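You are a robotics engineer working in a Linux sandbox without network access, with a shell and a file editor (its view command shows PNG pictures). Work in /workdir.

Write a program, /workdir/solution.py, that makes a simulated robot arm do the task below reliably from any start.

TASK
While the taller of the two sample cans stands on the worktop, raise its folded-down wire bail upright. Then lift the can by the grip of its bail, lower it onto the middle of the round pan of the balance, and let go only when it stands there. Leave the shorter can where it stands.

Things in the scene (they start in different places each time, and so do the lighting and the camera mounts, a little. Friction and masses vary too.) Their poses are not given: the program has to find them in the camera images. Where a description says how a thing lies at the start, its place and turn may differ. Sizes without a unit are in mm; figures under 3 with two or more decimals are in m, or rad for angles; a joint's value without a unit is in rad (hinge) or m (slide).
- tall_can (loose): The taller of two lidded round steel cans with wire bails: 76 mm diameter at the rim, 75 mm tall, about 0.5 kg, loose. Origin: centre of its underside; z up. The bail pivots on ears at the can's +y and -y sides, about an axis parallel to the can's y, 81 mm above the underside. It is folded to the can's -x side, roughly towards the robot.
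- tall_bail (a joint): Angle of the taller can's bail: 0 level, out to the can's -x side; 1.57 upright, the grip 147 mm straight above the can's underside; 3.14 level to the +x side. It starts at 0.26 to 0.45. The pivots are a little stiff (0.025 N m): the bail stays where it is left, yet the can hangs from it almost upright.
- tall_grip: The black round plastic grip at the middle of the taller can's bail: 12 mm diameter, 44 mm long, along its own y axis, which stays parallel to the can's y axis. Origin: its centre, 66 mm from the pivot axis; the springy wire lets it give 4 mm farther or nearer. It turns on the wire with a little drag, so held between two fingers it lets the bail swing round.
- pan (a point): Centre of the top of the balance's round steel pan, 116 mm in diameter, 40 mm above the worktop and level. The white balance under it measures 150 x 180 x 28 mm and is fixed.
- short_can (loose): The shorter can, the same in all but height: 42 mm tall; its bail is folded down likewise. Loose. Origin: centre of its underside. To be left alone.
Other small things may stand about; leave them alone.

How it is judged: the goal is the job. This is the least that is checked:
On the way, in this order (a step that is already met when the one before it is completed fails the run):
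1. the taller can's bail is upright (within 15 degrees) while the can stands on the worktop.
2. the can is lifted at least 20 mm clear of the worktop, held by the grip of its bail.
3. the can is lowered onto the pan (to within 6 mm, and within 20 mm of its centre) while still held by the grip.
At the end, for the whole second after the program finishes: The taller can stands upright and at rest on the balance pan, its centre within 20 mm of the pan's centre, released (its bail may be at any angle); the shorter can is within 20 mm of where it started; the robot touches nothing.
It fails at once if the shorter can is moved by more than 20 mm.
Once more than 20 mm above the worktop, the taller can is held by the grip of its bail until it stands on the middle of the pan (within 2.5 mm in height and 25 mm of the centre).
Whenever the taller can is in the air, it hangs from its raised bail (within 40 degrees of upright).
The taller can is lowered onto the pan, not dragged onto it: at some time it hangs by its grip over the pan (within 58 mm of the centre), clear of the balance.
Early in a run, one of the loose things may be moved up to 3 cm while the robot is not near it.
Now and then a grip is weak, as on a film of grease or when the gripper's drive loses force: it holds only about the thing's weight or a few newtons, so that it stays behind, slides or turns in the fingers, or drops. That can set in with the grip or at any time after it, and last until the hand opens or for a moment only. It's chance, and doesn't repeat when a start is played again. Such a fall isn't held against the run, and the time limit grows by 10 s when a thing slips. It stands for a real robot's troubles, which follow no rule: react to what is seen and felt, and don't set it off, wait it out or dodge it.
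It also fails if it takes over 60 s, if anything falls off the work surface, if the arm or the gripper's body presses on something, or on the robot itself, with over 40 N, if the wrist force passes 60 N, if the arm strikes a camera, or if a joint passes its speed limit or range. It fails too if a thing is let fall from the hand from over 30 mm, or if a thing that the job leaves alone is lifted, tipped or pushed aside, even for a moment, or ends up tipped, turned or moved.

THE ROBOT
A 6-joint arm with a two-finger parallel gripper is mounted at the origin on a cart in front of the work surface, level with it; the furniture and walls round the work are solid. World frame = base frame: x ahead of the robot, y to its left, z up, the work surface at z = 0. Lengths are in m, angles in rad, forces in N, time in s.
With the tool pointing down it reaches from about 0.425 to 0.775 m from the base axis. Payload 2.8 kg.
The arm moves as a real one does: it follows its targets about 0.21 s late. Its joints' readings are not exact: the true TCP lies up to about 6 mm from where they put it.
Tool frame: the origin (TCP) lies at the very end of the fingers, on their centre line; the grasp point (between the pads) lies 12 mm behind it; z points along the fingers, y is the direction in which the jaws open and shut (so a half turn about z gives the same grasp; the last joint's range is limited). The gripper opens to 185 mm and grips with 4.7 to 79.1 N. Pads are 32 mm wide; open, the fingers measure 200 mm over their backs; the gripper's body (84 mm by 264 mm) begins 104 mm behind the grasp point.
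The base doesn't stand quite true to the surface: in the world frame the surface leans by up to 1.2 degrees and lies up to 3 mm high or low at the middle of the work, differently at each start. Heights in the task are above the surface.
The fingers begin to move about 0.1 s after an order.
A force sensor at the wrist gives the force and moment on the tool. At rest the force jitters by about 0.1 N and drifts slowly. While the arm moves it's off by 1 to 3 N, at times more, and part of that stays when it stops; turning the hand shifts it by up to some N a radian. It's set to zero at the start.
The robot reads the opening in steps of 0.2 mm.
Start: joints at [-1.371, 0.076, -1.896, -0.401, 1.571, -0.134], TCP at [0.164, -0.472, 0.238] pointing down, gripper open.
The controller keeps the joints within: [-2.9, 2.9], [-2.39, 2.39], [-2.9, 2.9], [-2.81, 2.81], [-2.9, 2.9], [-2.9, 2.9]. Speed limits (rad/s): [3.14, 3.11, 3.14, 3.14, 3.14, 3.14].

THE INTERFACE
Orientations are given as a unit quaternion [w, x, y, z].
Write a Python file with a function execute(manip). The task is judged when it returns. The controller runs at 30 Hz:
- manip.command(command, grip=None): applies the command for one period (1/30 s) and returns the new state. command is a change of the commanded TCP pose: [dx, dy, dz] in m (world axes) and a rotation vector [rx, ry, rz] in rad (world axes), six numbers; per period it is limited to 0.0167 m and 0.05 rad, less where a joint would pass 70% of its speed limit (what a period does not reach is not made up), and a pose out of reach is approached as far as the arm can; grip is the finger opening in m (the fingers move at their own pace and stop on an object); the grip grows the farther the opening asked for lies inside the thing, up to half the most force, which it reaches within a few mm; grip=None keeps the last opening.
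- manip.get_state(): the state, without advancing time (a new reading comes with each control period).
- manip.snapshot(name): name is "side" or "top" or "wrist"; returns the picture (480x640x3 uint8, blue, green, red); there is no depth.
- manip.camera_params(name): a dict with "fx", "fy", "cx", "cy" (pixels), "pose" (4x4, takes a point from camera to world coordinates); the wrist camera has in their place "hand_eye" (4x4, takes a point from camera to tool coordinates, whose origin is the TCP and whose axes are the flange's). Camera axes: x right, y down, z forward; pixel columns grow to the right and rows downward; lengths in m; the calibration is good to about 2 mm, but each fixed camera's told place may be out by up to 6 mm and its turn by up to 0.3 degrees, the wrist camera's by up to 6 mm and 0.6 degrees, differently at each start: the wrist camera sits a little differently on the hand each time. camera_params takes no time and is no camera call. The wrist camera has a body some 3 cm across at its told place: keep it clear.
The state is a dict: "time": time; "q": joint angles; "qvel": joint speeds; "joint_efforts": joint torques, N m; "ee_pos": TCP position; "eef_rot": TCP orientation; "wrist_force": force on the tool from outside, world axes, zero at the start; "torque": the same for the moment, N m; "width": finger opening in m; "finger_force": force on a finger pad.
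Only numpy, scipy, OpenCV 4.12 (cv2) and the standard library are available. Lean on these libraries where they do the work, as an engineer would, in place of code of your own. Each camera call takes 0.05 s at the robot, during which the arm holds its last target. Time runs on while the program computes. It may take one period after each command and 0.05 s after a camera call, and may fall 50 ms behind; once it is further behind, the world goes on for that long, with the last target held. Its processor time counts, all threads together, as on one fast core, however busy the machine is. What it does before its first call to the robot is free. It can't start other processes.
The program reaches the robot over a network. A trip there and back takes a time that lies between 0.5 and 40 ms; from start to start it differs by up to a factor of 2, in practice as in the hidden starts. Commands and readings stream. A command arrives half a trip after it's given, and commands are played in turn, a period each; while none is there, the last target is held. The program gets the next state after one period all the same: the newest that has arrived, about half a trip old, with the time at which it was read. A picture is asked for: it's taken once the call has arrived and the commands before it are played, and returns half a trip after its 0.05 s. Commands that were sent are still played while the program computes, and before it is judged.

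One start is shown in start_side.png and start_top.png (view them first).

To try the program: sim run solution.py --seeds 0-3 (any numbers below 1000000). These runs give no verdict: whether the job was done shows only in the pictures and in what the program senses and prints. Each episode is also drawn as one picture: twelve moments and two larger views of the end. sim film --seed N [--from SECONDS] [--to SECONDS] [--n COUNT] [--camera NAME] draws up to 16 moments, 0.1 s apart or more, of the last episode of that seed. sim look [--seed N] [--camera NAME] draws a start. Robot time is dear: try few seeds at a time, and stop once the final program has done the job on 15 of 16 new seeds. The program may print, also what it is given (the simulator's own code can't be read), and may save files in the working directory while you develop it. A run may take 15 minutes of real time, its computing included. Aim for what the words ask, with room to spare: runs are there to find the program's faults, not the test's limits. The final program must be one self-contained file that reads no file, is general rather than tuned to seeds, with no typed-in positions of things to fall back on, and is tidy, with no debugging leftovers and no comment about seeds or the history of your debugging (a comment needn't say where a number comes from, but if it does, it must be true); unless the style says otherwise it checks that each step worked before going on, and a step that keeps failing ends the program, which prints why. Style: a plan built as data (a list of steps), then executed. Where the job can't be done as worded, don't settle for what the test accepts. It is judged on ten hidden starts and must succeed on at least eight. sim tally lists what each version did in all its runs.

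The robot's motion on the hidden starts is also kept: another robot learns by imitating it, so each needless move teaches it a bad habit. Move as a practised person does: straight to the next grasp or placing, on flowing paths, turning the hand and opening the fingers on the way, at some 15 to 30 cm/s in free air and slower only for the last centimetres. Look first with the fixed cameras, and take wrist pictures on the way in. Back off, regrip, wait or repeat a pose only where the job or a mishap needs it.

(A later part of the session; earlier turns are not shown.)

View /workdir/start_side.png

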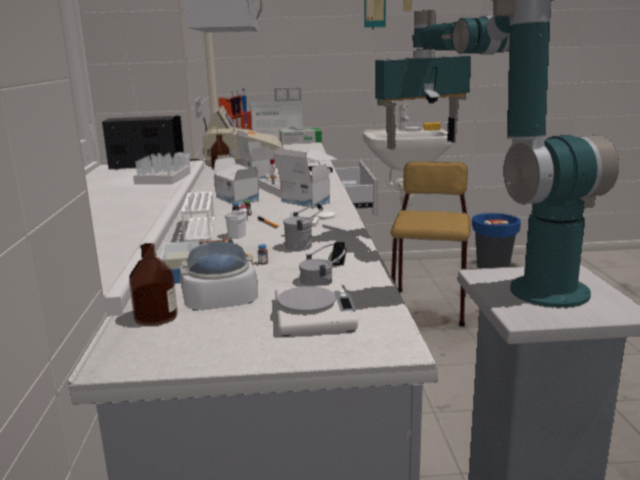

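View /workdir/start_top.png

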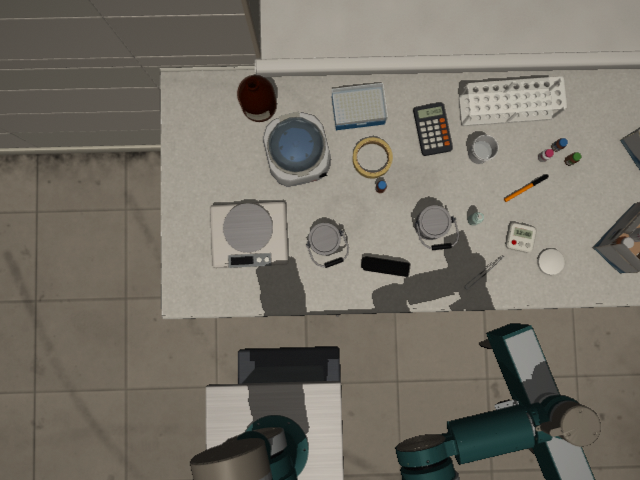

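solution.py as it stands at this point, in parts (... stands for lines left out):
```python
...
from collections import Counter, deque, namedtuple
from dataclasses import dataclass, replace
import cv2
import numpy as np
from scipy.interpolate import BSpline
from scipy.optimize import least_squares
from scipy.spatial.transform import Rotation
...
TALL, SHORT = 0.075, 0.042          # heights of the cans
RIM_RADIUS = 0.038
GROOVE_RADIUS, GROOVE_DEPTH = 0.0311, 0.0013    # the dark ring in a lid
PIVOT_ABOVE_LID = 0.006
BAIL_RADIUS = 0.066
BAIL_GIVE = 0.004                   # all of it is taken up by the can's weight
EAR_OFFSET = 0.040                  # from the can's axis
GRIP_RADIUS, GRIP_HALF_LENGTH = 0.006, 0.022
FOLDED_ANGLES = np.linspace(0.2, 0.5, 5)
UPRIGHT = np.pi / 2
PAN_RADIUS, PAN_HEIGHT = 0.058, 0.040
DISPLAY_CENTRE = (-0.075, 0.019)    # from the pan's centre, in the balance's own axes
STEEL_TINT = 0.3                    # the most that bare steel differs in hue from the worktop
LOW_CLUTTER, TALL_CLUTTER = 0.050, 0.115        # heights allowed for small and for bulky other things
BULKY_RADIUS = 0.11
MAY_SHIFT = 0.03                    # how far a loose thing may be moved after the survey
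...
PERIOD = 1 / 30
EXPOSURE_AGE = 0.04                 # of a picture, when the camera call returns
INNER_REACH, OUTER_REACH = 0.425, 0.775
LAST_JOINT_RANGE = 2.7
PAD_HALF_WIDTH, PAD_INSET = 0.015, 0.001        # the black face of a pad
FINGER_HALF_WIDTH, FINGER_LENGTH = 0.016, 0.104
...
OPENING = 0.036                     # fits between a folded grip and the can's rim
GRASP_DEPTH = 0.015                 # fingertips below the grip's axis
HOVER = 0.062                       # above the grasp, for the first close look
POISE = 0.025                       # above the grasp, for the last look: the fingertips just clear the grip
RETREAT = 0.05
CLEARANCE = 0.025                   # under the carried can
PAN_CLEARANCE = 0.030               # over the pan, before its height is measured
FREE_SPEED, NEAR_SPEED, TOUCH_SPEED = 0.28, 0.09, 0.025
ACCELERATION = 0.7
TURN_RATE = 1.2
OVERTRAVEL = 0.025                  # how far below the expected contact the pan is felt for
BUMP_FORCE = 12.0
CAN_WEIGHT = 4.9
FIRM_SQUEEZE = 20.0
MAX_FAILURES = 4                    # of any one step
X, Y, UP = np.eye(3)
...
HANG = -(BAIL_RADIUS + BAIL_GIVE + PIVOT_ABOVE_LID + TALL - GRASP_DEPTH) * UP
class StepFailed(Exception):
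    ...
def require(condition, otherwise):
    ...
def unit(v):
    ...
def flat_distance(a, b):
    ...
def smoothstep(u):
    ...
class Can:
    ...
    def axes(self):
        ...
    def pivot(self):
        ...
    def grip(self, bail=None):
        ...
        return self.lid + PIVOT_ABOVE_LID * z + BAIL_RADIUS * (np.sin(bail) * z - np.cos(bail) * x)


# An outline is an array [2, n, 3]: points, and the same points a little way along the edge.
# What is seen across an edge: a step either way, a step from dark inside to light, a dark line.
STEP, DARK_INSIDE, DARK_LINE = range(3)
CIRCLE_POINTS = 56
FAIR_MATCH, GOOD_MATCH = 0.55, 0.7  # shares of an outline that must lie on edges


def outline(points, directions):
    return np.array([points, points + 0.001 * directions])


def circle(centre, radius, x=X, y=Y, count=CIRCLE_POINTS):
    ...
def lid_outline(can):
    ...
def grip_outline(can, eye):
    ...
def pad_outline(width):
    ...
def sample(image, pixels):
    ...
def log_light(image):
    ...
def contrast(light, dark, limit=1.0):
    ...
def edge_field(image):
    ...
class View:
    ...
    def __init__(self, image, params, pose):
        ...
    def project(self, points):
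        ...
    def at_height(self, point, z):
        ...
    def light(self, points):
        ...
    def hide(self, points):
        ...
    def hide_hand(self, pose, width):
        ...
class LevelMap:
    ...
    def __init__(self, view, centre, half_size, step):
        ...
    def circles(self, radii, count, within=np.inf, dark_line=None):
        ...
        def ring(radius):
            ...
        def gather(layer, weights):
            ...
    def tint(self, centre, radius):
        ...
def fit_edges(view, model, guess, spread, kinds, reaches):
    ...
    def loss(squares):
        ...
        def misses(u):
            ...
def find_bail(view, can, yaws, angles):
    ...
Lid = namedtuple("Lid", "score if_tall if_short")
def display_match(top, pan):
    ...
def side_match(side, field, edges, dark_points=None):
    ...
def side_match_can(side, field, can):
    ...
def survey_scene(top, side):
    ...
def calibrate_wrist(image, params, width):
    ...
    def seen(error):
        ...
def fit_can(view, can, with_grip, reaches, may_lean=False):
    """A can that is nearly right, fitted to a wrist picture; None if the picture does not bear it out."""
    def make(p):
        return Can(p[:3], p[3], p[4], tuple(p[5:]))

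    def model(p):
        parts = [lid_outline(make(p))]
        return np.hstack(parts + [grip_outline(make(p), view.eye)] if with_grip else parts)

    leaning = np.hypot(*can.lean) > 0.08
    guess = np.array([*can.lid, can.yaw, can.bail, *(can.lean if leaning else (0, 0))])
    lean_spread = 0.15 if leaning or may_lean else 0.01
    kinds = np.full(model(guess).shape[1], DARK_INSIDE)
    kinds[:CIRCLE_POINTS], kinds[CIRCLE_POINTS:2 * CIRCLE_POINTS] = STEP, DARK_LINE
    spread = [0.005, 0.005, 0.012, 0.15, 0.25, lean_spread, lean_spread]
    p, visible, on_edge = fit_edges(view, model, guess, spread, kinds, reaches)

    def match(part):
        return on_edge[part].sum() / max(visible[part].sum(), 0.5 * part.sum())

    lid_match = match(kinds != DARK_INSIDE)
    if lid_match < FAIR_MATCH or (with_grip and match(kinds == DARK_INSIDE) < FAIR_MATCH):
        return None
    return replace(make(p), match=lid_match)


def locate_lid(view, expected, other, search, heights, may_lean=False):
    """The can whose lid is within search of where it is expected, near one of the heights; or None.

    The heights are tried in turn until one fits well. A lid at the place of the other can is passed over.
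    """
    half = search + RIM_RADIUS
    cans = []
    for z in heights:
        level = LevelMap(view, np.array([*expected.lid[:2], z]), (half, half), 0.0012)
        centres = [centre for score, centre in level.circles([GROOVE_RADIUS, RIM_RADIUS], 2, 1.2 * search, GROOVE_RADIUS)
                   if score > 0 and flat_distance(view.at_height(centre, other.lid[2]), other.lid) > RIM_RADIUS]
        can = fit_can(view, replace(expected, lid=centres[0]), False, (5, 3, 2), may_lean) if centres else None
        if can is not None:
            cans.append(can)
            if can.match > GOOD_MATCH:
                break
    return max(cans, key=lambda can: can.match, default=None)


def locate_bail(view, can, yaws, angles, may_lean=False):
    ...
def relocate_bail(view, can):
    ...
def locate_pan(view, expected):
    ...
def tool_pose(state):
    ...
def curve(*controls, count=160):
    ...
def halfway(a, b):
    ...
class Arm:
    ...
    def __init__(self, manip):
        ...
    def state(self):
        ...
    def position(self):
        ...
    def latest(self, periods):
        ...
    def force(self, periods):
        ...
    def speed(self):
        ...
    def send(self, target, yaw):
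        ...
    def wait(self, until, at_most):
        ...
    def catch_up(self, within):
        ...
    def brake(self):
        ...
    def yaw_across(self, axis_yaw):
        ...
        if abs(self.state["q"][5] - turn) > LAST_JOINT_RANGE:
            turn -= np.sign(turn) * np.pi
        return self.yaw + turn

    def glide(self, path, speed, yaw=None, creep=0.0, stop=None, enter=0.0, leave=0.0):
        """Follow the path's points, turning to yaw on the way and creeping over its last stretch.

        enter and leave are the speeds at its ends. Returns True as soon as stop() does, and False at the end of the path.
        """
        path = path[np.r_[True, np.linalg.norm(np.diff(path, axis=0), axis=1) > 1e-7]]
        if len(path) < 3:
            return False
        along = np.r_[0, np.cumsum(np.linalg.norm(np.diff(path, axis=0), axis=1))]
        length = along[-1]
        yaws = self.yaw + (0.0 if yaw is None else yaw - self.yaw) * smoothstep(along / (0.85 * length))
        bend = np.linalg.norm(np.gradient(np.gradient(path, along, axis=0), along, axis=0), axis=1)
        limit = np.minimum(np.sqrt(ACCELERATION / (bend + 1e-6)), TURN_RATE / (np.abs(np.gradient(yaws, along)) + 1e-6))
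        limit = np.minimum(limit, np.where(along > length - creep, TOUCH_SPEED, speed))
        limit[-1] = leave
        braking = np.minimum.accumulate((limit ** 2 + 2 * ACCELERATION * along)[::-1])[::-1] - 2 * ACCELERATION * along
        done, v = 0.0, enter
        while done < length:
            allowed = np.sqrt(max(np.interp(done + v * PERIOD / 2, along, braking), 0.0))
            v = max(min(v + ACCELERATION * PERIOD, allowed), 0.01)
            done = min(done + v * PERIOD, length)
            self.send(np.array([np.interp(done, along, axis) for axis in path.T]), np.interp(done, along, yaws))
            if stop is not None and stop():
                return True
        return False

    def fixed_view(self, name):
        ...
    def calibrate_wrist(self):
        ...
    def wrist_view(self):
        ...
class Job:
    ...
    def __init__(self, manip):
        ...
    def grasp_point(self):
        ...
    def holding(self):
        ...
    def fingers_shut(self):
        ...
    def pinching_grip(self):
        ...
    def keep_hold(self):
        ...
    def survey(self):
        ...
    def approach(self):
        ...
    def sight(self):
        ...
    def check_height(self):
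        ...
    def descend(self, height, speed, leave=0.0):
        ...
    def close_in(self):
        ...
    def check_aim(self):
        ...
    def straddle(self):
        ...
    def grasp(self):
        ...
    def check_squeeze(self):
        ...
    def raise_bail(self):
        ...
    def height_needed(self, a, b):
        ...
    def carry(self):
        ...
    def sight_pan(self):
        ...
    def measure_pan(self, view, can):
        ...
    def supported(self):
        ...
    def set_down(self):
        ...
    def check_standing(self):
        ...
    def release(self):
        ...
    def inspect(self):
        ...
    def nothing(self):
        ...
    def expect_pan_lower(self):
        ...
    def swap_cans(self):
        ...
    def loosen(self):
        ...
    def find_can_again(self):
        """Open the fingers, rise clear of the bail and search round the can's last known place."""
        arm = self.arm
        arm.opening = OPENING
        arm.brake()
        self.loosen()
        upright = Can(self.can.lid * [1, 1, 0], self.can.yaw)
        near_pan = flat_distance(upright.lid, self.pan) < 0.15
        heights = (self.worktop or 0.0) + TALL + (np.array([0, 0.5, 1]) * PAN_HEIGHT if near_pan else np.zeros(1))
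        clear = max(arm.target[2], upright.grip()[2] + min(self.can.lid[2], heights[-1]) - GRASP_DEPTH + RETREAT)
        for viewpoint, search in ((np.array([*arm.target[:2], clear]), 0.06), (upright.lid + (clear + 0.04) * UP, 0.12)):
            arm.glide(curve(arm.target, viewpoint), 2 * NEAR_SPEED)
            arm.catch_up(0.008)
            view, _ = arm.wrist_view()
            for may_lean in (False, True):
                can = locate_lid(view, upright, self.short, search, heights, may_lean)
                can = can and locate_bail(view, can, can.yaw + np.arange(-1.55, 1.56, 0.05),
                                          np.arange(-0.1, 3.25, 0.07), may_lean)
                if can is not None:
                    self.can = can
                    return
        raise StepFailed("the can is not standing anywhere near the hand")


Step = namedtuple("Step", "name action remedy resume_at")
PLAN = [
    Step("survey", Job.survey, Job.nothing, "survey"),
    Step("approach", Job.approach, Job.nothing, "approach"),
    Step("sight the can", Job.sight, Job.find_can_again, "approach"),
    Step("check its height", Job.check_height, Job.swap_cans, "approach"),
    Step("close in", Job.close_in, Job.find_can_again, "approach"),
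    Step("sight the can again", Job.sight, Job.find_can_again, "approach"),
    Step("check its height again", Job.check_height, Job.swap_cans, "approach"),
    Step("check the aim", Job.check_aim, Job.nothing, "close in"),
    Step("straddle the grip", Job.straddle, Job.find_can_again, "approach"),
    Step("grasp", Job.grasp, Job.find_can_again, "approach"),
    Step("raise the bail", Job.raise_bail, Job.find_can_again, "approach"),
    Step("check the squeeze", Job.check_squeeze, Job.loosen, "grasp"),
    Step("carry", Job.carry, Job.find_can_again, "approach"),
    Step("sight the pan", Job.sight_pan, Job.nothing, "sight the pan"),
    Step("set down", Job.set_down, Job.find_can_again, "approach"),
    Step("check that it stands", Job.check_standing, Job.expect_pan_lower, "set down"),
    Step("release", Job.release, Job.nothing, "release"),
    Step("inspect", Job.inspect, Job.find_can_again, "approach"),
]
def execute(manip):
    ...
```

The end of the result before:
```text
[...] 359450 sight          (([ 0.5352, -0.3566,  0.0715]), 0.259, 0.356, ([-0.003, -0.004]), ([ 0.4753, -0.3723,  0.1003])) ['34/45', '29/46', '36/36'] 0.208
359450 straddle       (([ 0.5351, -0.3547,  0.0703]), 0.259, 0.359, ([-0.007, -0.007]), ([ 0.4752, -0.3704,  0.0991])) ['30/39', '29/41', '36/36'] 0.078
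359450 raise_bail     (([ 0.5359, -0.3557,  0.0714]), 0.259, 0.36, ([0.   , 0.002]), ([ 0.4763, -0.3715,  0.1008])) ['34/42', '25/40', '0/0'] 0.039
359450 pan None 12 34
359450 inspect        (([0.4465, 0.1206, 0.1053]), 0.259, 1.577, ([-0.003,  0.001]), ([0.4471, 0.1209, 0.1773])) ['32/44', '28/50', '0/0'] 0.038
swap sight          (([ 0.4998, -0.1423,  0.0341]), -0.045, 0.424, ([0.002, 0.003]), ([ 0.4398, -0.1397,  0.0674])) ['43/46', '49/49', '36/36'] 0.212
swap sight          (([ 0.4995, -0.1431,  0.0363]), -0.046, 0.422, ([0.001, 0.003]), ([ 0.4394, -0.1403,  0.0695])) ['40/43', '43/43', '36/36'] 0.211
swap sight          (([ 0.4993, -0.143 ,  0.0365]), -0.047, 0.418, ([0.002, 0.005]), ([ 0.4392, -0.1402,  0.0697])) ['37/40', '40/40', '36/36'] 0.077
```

```bash
cd /workdir; python3 - <<'E'
s=open('solution.py').read()
def rep(a,b):
    global s
    assert s.count(a)==1,(a,s.count(a)); s=s.replace(a,b)
rep("FAIR_MATCH, GOOD_MATCH = 0.55, 0.7  # shares of an outline that must lie on edges","FAIR_LID, GOOD_LID, FAIR_GRIP = 0.46, 0.7, 0.55     # shares of an outline that must lie on edges")
rep("lid_match < FAIR_MATCH or (with_grip and match(kinds == DARK_INSIDE) < FAIR_MATCH)","lid_match < FAIR_LID or (with_grip and match(kinds == DARK_INSIDE) < FAIR_GRIP)")
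rep("GOOD_MATCH","GOOD_LID")
rep("""        limit = np.minimum(np.sqrt(ACCELERATION / (bend + 1e-6)), TURN_RATE / (np.abs(np.gradient(yaws, along)) + 1e-6))
        limit = np.minimum(limit, np.where(along > length - creep, TOUCH_SPEED, speed))
""","""        twist = np.abs(np.gradient(yaws, along))
        limit = np.min([np.sqrt(ACCELERATION / (bend + 1e-6)), TURN_RATE / (twist + 1e-6),
                        np.where(along > length - creep, TOUCH_SPEED, speed)], axis=0)
""")
rep("""        braking = np.minimum.accumulate((limit ** 2 + 2 * ACCELERATION * along)[::-1])[::-1] - 2 * ACCELERATION * along
""","""        # The squared speeds from which every limit farther on can still be met by braking
        ramp = 2 * ACCELERATION * along
        braking = np.minimum.accumulate((limit ** 2 + ramp)[::-1])[::-1] - ramp
""")
rep("""        enter and leave are the speeds at its ends. Returns True as soon as stop() does, and False at the end of the path.""","""        enter and leave are the speeds at its ends.
        Returns True as soon as stop() does, and False at the end of the path.""")
rep("""        for viewpoint, search in ((np.array([*arm.target[:2], clear]), 0.06), (upright.lid + (clear + 0.04) * UP, 0.12)):""","""        here, higher = np.array([*arm.target[:2], clear]), upright.lid + (clear + 0.04) * UP
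        for viewpoint, search in ((here, 0.06), (higher, 0.12)):""")
open('solution.py','w').write(s)
E
awk 'length>120' solution.py; sed -n 318,615p solution.py
```

```bash
cd /workdir; sim run solution.py --seeds 100-107
```

```text
        centres = [centre for score, centre in level.circles([GROOVE_RADIUS, RIM_RADIUS], 2, 1.2 * search, GROOVE_RADIUS)
        before, top, after = (response[rows, k + i] for i in range(3))
        shift = offsets[k + 1] + 0.25 * (after - before) / np.maximum(2 * top - before - after, 1e-6)
        visible = sample(view.hidden, points) == 0
        found = visible & (peaks[rows, k] > 1.5 + 0.015 * profile.mean(axis=1))
        edges = points + (found * shift)[:, None] * normals

        def misses(u):
            return np.sum((view.project(model(guess + u * spread)[0]) - edges) * normals, axis=1)

        miss = misses(change)
        slopes = np.column_stack([(misses(change + 0.01 * e) - miss) / 0.01 for e in np.eye(len(guess))])
        noise = max(0.6, (reach - 1) / 3)
        jacobian = np.vstack([slopes[found] / noise, np.eye(len(guess))])
        residual = np.concatenate([miss[found] / noise, change])
        change = change + least_squares(lambda du: residual + jacobian @ du, np.zeros(len(guess)),
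                                        jac=lambda du: jacobian.copy(), loss=loss, ftol=1e-4, max_nfev=15).x
    return guess + change * spread, visible, found & (np.abs(misses(change)) < 1.2)


def find_bail(view, can, yaws, angles):
    """The can with the yaw and bail angle that best put a dark grip and ears in the picture."""
    yaw, angle = (grid.reshape(-1, 1, 1) for grid in np.meshgrid(yaws, angles))
    x0, y0, z = replace(can, yaw=0.0).axes
    x, y = np.cos(yaw) * x0 + np.sin(yaw) * y0, np.cos(yaw) * y0 - np.sin(yaw) * x0
    centre = can.pivot + BAIL_RADIUS * (np.sin(angle) * z - np.cos(angle) * x)
    axis = centre + np.linspace(-0.85, 0.85, 7)[:, None] * GRIP_HALF_LENGTH * y
    inside = np.maximum(view.light(axis - 0.002 * x), view.light(axis + 0.002 * x))
    flanks = [contrast(view.light(axis + side * 0.011 * x), inside).mean(axis=1) for side in (-1, 1)]
    both = np.array([[-1], [1]])
    ends = contrast(view.light(centre + both * (GRIP_HALF_LENGTH + 0.006) * y), inside[:, [0, -1]])
    ears = can.pivot + both * EAR_OFFSET * y
    beside_ears = np.minimum(view.light(ears - 0.014 * x), view.light(ears + 0.014 * x))
    score = (0.3 * np.minimum(*flanks) + 0.3 * np.maximum(*flanks) + 0.2 * ends.mean(axis=1)
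             + 0.2 * contrast(beside_ears, view.light(ears)).mean(axis=1))
    best = np.argmax(score)
    return score[best], replace(can, yaw=yaw[best].item(), bail=angle[best].item())


# ---------------------------------------------------------------- fixed cameras

Lid = namedtuple("Lid", "score if_tall if_short")


def display_match(top, pan):
    """How clearly the balance's dark display shows between a supposed pan and the robot."""
    yaw = np.arange(-0.8, 0.81, 0.05)[:, None, None]
    x, y = np.cos(yaw) * X + np.sin(yaw) * Y, np.cos(yaw) * Y - np.sin(yaw) * X
    line = pan + DISPLAY_CENTRE[0] * x + (DISPLAY_CENTRE[1] + np.linspace(-0.018, 0.018, 7)[:, None]) * y
    inside = np.maximum(top.light(line - 0.003 * x), top.light(line + 0.003 * x))
    return contrast(top.light(line + 0.030 * x), inside, 0.8).mean(axis=1).max()


def side_match(side, field, edges, dark_points=None):
    """How well an outline and its dark parts show in the side picture, over a grid of pixel shifts."""
    shifts = np.stack(np.meshgrid(np.arange(-11, 12), np.arange(-11, 12)), axis=-1)[:, :, None]
    points, ahead = side.project(edges)
    angle = 2 * np.arctan2(*(ahead - points).T[::-1])
    score = -(sample(field[0], points + shifts) * np.cos(angle)
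              + sample(field[1], points + shifts) * np.sin(angle)).mean(axis=-1)
    if dark_points is not None:
        light = log_light(sample(side.grey, side.project(dark_points) + shifts))
        score += 0.5 * contrast(np.median(light), light).mean(axis=-1)
    return cv2.dilate(score.astype(np.float32), np.ones((3, 5), np.uint8))


def side_match_can(side, field, can):
    height = can.lid[2]
    toward = unit((side.eye - can.lid) * [1, 1, 0])
    across = np.cross(UP, toward)
    depths = np.linspace(0.1, 0.9, 8)[:, None] * height
    foot = circle(can.lid - height * UP, RIM_RADIUS - 0.002, across, toward, 32)[:, 1:16]
    walls = [outline(can.lid + s * (RIM_RADIUS - 0.001) * across - depths * UP, UP) for s in (-1, 1)]
    both = np.array([[-1], [1]])
    dark = np.vstack([can.pivot + both * EAR_OFFSET * can.axes[1], can.grip() + both * 0.008 * can.axes[1]])
    return side_match(side, field, np.hstack([circle(can.lid, RIM_RADIUS, count=24), foot, *walls]), dark)


def survey_scene(top, side):
    """The taller can, the shorter can, the pan's centre and the centres of other large round things."""
    level = LevelMap(top, np.array([(INNER_REACH + OUTER_REACH) / 2 - 0.04, 0, 0.05]), (0.28, 0.62), 0.002)

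    yaws = np.arange(-1.0, 1.01, 0.04)
    lids = []
    for ring_score, centre in level.circles([GROOVE_RADIUS + 0.002, RIM_RADIUS], 7):
        if level.tint(centre, RIM_RADIUS) < STEEL_TINT:
            bails = [find_bail(top, Can(top.at_height(centre, z)), yaws, FOLDED_ANGLES) for z in (TALL, SHORT)]
            lids.append(Lid(ring_score + max(score for score, _ in bails), *(can for _, can in bails)))
    lids = sorted(lids, key=lambda lid: -lid.score)[:2]
    require(len(lids) == 2 and lids[1].score > 0.9, "fewer than two cans in the top picture")

    discs = [(score, centre) for score, centre in level.circles([PAN_RADIUS], 6)
             if all(flat_distance(centre, lid.if_tall.lid) > PAN_RADIUS + RIM_RADIUS for lid in lids)]
    score, pan = max(((score + display_match(top, centre), centre) for score, centre in discs
                      if level.tint(centre, PAN_RADIUS / 2) < STEEL_TINT),
                     key=lambda found: found[0], default=(0, None))
    require(score > 0.9, "no balance in the top picture")
    bulky = [top.at_height(centre, TALL_CLUTTER / 2) for score, centre in discs
             if score > 0.75 and centre is not pan]
    pan = top.at_height(pan, PAN_HEIGHT)

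    # Try both ways of giving the lids their heights. The pan takes up the cameras' disagreement.
    field = edge_field(side.image)
    pan_match = side_match(side, field, circle(pan, PAN_RADIUS))
    tall, short = max([(lids[0].if_tall, lids[1].if_short), (lids[1].if_tall, lids[0].if_short)],
                      key=lambda cans: np.max(pan_match + sum(side_match_can(side, field, can) for can in cans)))
    return tall, short, pan, bulky


# ---------------------------------------------------------------- wrist camera

def calibrate_wrist(image, params, width):
    """The wrist camera's pose on the hand, corrected so that the pads are seen where they are."""
    told = np.array(params["hand_eye"])
    pads = pad_outline(width)

    def seen(error):
        return (pads - told[:3, 3] - error[:3]) @ cv2.Rodrigues(error[3:])[0] + told[:3, 3]

    error, _, on_edge = fit_edges(View(image, params, told), seen, np.zeros(6), [0.004] * 3 + [0.005] * 3,
                                  [DARK_INSIDE] * pads.shape[1], (18, 8, 3))
    if on_edge.mean() < 0.6:
        return told
    pose = told.copy()
    pose[:3, :3] = cv2.Rodrigues(error[3:])[0] @ told[:3, :3]
    pose[:3, 3] += error[:3]
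    return pose


def fit_can(view, can, with_grip, reaches, may_lean=False):
    """A can that is nearly right, fitted to a wrist picture; None if the picture does not bear it out."""
    def make(p):
        return Can(p[:3], p[3], p[4], tuple(p[5:]))

    def model(p):
        parts = [lid_outline(make(p))]
        return np.hstack(parts + [grip_outline(make(p), view.eye)] if with_grip else parts)

    leaning = np.hypot(*can.lean) > 0.08
    guess = np.array([*can.lid, can.yaw, can.bail, *(can.lean if leaning else (0, 0))])
    lean_spread = 0.15 if leaning or may_lean else 0.01
    kinds = np.full(model(guess).shape[1], DARK_INSIDE)
    kinds[:CIRCLE_POINTS], kinds[CIRCLE_POINTS:2 * CIRCLE_POINTS] = STEP, DARK_LINE
    spread = [0.005, 0.005, 0.012, 0.15, 0.25, lean_spread, lean_spread]
    p, visible, on_edge = fit_edges(view, model, guess, spread, kinds, reaches)

    def match(part):
        return on_edge[part].sum() / max(visible[part].sum(), 0.5 * part.sum())

    lid_match = match(kinds != DARK_INSIDE)
    if lid_match < FAIR_LID or (with_grip and match(kinds == DARK_INSIDE) < FAIR_GRIP):
        return None
    return replace(make(p), match=lid_match)


def locate_lid(view, expected, other, search, heights, may_lean=False):
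    """The can whose lid is within search of where it is expected, near one of the heights; or None.

    The heights are tried in turn until one fits well. A lid at the place of the other can is passed over.
    """
    half = search + RIM_RADIUS
    cans = []
    for z in heights:
        level = LevelMap(view, np.array([*expected.lid[:2], z]), (half, half), 0.0012)
        centres = [centre for score, centre in level.circles([GROOVE_RADIUS, RIM_RADIUS], 2, 1.2 * search, GROOVE_RADIUS)
                   if score > 0 and flat_distance(view.at_height(centre, other.lid[2]), other.lid) > RIM_RADIUS]
        can = fit_can(view, replace(expected, lid=centres[0]), False, (5, 3, 2), may_lean) if centres else None
        if can is not None:
            cans.append(can)
            if can.match > GOOD_LID:
                break
    return max(cans, key=lambda can: can.match, default=None)


def locate_bail(view, can, yaws, angles, may_lean=False):
    """The can with its bail fitted as well, or None."""
    _, can = find_bail(view, can, yaws, angles)
    return fit_can(view, can, True, (9, 5, 3, 2), may_lean)


def relocate_bail(view, can):
    """As locate_bail, for a bail that lies roughly as the can has it."""
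    return locate_bail(view, can, can.yaw + np.arange(-0.4, 0.41, 0.04), can.bail + np.arange(-0.24, 0.25, 0.06))


def locate_pan(view, expected):
    """The centre of the pan's top, or None."""
    search = 0.025
    half = PAN_RADIUS + search
    _, centre = LevelMap(view, expected, (half, half), 0.0015).circles([PAN_RADIUS], 1, search)[0]
    centre, visible, on_edge = fit_edges(view, lambda p: circle(p, PAN_RADIUS), centre, [0.004, 0.004, 0.006],
                                         [STEP] * CIRCLE_POINTS, (4, 3, 2))
    return centre if on_edge.sum() >= max(14, 0.6 * visible.sum()) else None


# ---------------------------------------------------------------- arm

def tool_pose(state):
    pose = np.eye(4)
    pose[:3, :3] = Rotation.from_quat(np.roll(state["eef_rot"], -1)).as_matrix()
    pose[:3, 3] = state["ee_pos"]
    return pose


def curve(*controls, count=160):
    """Points along the smooth curve that rounds the corners of the control polygon."""
    degree = min(2, len(controls) - 1)
    knots = np.r_[[0] * degree, np.linspace(0, 1, len(controls) - degree + 1), [1] * degree]
    return BSpline(knots, np.array(controls), degree)(np.linspace(0, 1, count))


def halfway(a, b):
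    """A control point between a and b, pushed out if the straight way passes too near the base."""
    middle = (a + b) / 2
    radii = [np.hypot(*p[:2]) for p in (a, b, middle)]
    short_by = max(0.0, min(INNER_REACH + 0.01, (radii[0] + radii[1]) / 2) - radii[2])
    return middle + 1.5 * short_by * unit(middle * [1, 1, 0])


class Arm:
    """The arm with its tool pointing down: keeps the commanded pose and the latest readings."""

    def __init__(self, manip):
        self.manip = manip
        self.readings = deque([manip.get_state()], maxlen=30)
        pose = tool_pose(self.state)
        self.target, self.yaw = pose[:3, 3], np.arctan2(pose[1, 0], pose[0, 0])
        self.velocity = np.zeros(3)
        self.opening = None
        self.wrist = manip.camera_params("wrist")
        self.hand_eye = np.array(self.wrist["hand_eye"])

    @property
    def state(self):
        return self.readings[-1]

    @property
    def position(self):
        return np.array(self.state["ee_pos"])

    def latest(self, periods):
        return list(self.readings)[-periods:]

    def force(self, periods):
        return np.median([s["wrist_force"] for s in self.latest(periods)], axis=0)

    def speed(self):
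        earlier, latest = self.latest(2)
        return np.linalg.norm(latest["ee_pos"] - earlier["ee_pos"]) / max(latest["time"] - earlier["time"], PERIOD)

    def send(self, target, yaw):
        step = target - self.target
        self.readings.append(self.manip.command([*step, 0.0, 0.0, yaw - self.yaw], self.opening))
        self.target, self.yaw, self.velocity = target, yaw, step / PERIOD

    def wait(self, until, at_most):
        """Hold the target until the condition is met; returns whether it was."""
        for _ in range(round(at_most / PERIOD)):
            if until():
                return True
            self.send(self.target, self.yaw)
        return until()

    def catch_up(self, within):
        self.wait(lambda: np.linalg.norm(self.position - self.target) < within, 0.6)

    def brake(self):
        while (speed := np.linalg.norm(self.velocity)) > 0.05:
            self.send(self.target + self.velocity * (1 - 0.05 / speed) * PERIOD, self.yaw)

    def yaw_across(self, axis_yaw):
        """The nearest hand yaw that closes the jaws across a grip, given the yaw of its can."""
        turn = (axis_yaw - self.yaw) % np.pi - np.pi / 2
        if abs(self.state["q"][5] - turn) > LAST_JOINT_RANGE:
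            turn -= np.sign(turn) * np.pi
        return self.yaw + turn

    def glide(self, path, speed, yaw=None, creep=0.0, stop=None, enter=0.0, leave=0.0):
        """Follow the path's points, turning to yaw on the way and creeping over its last stretch.

        enter and leave are the speeds at its ends.
        Returns True as soon as stop() does, and False at the end of the path.
        """
        path = path[np.r_[True, np.linalg.norm(np.diff(path, axis=0), axis=1) > 1e-7]]
        if len(path) < 3:
            return False
        along = np.r_[0, np.cumsum(np.linalg.norm(np.diff(path, axis=0), axis=1))]
        length = along[-1]
        yaws = self.yaw + (0.0 if yaw is None else yaw - self.yaw) * smoothstep(along / (0.85 * length))
        bend = np.linalg.norm(np.gradient(np.gradient(path, along, axis=0), along, axis=0), axis=1)
        twist = np.abs(np.gradient(yaws, along))
        limit = np.min([np.sqrt(ACCELERATION / (bend + 1e-6)), TURN_RATE / (twist + 1e-6),
                        np.where(along > length - creep, TOUCH_SPEED, speed)], axis=0)
        limit[-1] = leave
        # The squared speeds from which every limit farther on can still be met by braking
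        ramp = 2 * ACCELERATION * along
        braking = np.minimum.accumulate((limit ** 2 + ramp)[::-1])[::-1] - ramp
        done, v = 0.0, enter
        while done < length:
```

```text
seed 100: ran (10.6 s, 0.27 s of it while the program computed)
  peaks (forces smoothed over 0.04 s; joint_speed as a share of its limit): {'wrist_N': 6.65, 'joint_speed': 0.52}
  printed:
    Done: the taller can stands on the pan.
seed 101: ran (10.72 s, 0.22 s of it while the program computed)
  peaks (forces smoothed over 0.04 s; joint_speed as a share of its limit): {'wrist_N': 6.99, 'joint_speed': 0.24}
  printed:
    Done: the taller can stands on the pan.
seed 102: ran (10.75 s, 0.23 s of it while the program computed)
  peaks (forces smoothed over 0.04 s; joint_speed as a share of its limit): {'wrist_N': 5.8, 'joint_speed': 0.52}
  printed:
    Done: the taller can stands on the pan.
seed 103: ran (10.6 s, 0.25 s of it while the program computed)
  peaks (forces smoothed over 0.04 s; joint_speed as a share of its limit): {'wrist_N': 5.88, 'joint_speed': 0.21}
  printed:
    Done: the taller can stands on the pan.
seed 104: ran (10.36 s, 0.16 s of it while the program computed)
  peaks (forces smoothed over 0.04 s; joint_speed as a share of its limit): {'wrist_N': 6.7, 'joint_speed': 0.48}
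  printed:
    Done: the taller can stands on the pan.
seed 105: ran (10.5 s, 0.28 s of it while the program computed)
  peaks (forces smoothed over 0.04 s; joint_speed as a share of its limit): {'wrist_N': 6.63, 'joint_speed': 0.39}
  printed:
    Done: the taller can stands on the pan.
seed 106: ran (10.78 s, 0.11 s of it while the program computed)
  peaks (forces smoothed over 0.04 s; joint_speed as a share of its limit): {'wrist_N': 6.94, 'joint_speed': 0.21}
  printed:
    Done: the taller can stands on the pan.
seed 107: ran (10.4 s, 0.2 s of it while the program computed)
  peaks (forces smoothed over 0.04 s; joint_speed as a share of its limit): {'wrist_N': 5.84, 'joint_speed': 0.42}
  printed:
    Done: the taller can stands on the pan.
seed 100 drawn, picture: /workdir/pics/film_48_100.png
seed 101 drawn, picture: /workdir/pics/film_48_101.png
seed 102 drawn, picture: /workdir/pics/film_48_102.png
seed 103 drawn, picture: /workdir/pics/film_48_103.png
seed 104 drawn, picture: /workdir/pics/film_48_104.png
seed 105 drawn, picture: /workdir/pics/film_48_105.png
seed 106 drawn, picture: /workdir/pics/film_48_106.png
seed 107 drawn, picture: /workdir/pics/film_48_107.png
8 run
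```

```bash
cd /workdir; sim tally; python3 - <<'E'
import cv2,numpy as np,glob,pickle
a=[cv2.resize(cv2.imread(f'pics/film_48_{s}.png')[675:],None,fx=.8,fy=.8,interpolation=cv2.INTER_AREA) for s in range(100,108)]
cv2.imwrite('d/f.png',np.vstack([np.hstack(a[i:i+2]) for i in range(0,8,2)]))
for f in sorted(glob.glob('d/run_3*.pkl')):
    R=pickle.load(open(f,'rb')); ff=[s['finger_force'] for c,g,s in R['log'] if g==0 and .010<s['width']<.0116]; print(f,len(ff),np.percentile(ff,[3,50]).round(1))
E
```

View /workdir/d/f.png

```text
version 1, probe.py: 2 runs, on seeds 0-1; peak wrist force 0 N, highest fall 0 mm, largest shift of a thing to be left alone 0 mm
version 2, probe.py: 12 runs, on seeds 2-13; peak wrist force 0 N, highest fall 0 mm, largest shift of a thing to be left alone 0 mm
version 3, probe2.py: 1 runs, on seeds 0; peak wrist force 2 N, highest fall 0 mm, largest shift of a thing to be left alone 0 mm
version 4, dev.py: 2 runs, on seeds 0-1; peak wrist force 8 N, highest fall 0 mm, largest shift of a thing to be left alone 0 mm
version 5, dev.py: 8 runs, on seeds 2-9; peak wrist force 8 N, highest fall 0 mm, largest shift of a thing to be left alone 0 mm
version 6, dev.py: 4 runs, on seeds 3,6,10-11; peak wrist force 8 N, highest fall 0 mm, largest shift of a thing to be left alone 0 mm
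version 7, dev.py: 4 runs, on seeds 0,8,10-11; peak wrist force 8 N, highest fall 703 mm, largest shift of a thing to be left alone 13 mm
version 8, dev.py: 3 runs, on seeds 4,8,11; peak wrist force 8 N, highest fall 68 mm, largest shift of a thing to be left alone 166 mm
version 9, dev.py: 4 runs, on seeds 20,23-25; peak wrist force 7 N, highest fall 0 mm, largest shift of a thing to be left alone 0 mm
version 10, solution.py as it stands: 8 runs, on seeds 100-107; peak wrist force 7 N, highest fall 0 mm, largest shift of a thing to be left alone 0 mm
d/run_336381.pkl 63 [39.5 39.5]
d/run_343065.pkl 140 [39.5 39.5]
d/run_343196.pkl 141 [39.5 39.6]
d/run_346828.pkl 142 [39.5 39.5]
d/run_350889.pkl 144 [39.5 39.6]
d/run_350947.pkl 139 [39.5 39.6]
d/run_355017.pkl 141 [39.5 39.5]
d/run_357951.pkl 143 [39.4 39.4]
d/run_359450.pkl 148 [39.5 39.5]
d/run_362998.pkl 124 [39.5 39.5]
d/run_370397.pkl 118 [39.5 39.5]
d/run_373386.pkl 123 [39.5 39.5]
d/run_374402.pkl 110 [39.5 39.5]
d/run_378326.pkl 66 [39.4 39.6]
d/run_388260.pkl 156 [39.5 39.5]
d/run_392821.pkl 145 [39.5 39.6]
```

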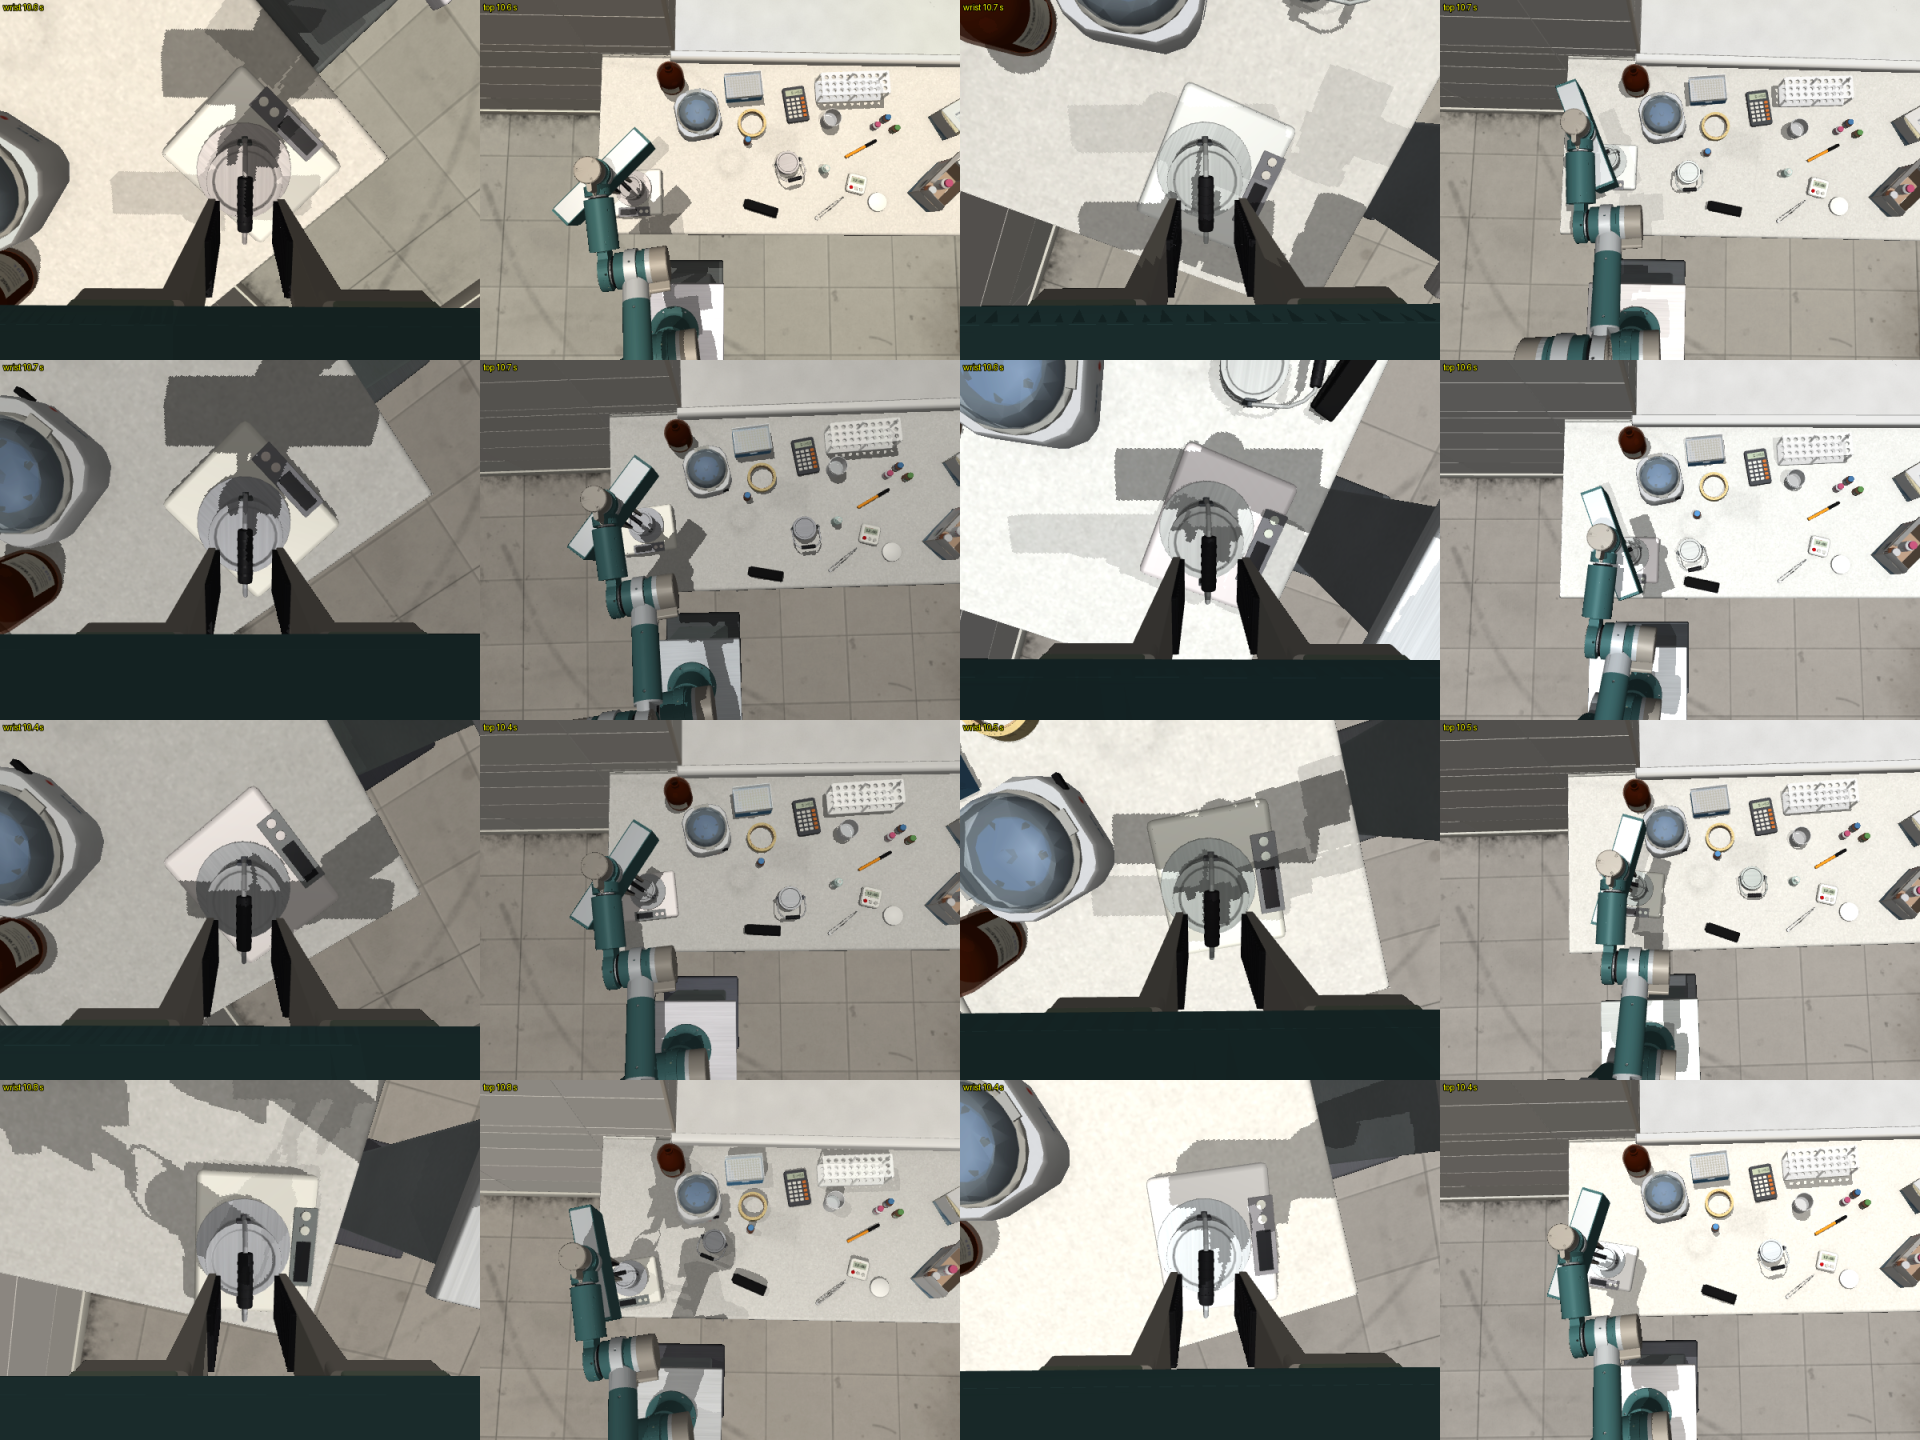

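```bash
cd /workdir; for s in 100 102 104; do for c in top side; do f=$(sim look --seed $s --camera $c | awk '{print $2}'); mv $f d/look_${c}_$s.png; done; done; python3 - <<'E'
import pickle,numpy as np,cv2,solution as S
d0=pickle.load(open('d/start_0.pkl','rb'));Y=[];A=[]
for i in [*range(60),100,102,104]:
    d=pickle.load(open(f'd/start_{i}.pkl','rb')) if i<14 else dict(d0,top=cv2.imread(f'd/look_top_{i}.png'),side=cv2.imread(f'd/look_side_{i}.png'))
    t,s,p,b=S.survey_scene(*[S.View(d[n],d[n+'_p'],d[n+'_p']['pose']) for n in('top','side')]); Y+=[t.yaw,s.yaw];A.append(np.arctan2(p[1],p[0]))
print(np.sort(Y).round(2)[[0,1,2,3,4,5,-6,-5,-4,-3,-2,-1]],np.round(Y[-6:],2),max(A))
E
```

```text
[-0.8  -0.76 -0.76 -0.72 -0.68 -0.64  0.6   0.64  0.64  0.64  0.68  0.68] [-0.8   0.32 -0.68  0.12 -0.6   0.12] 0.34821389531167724
```

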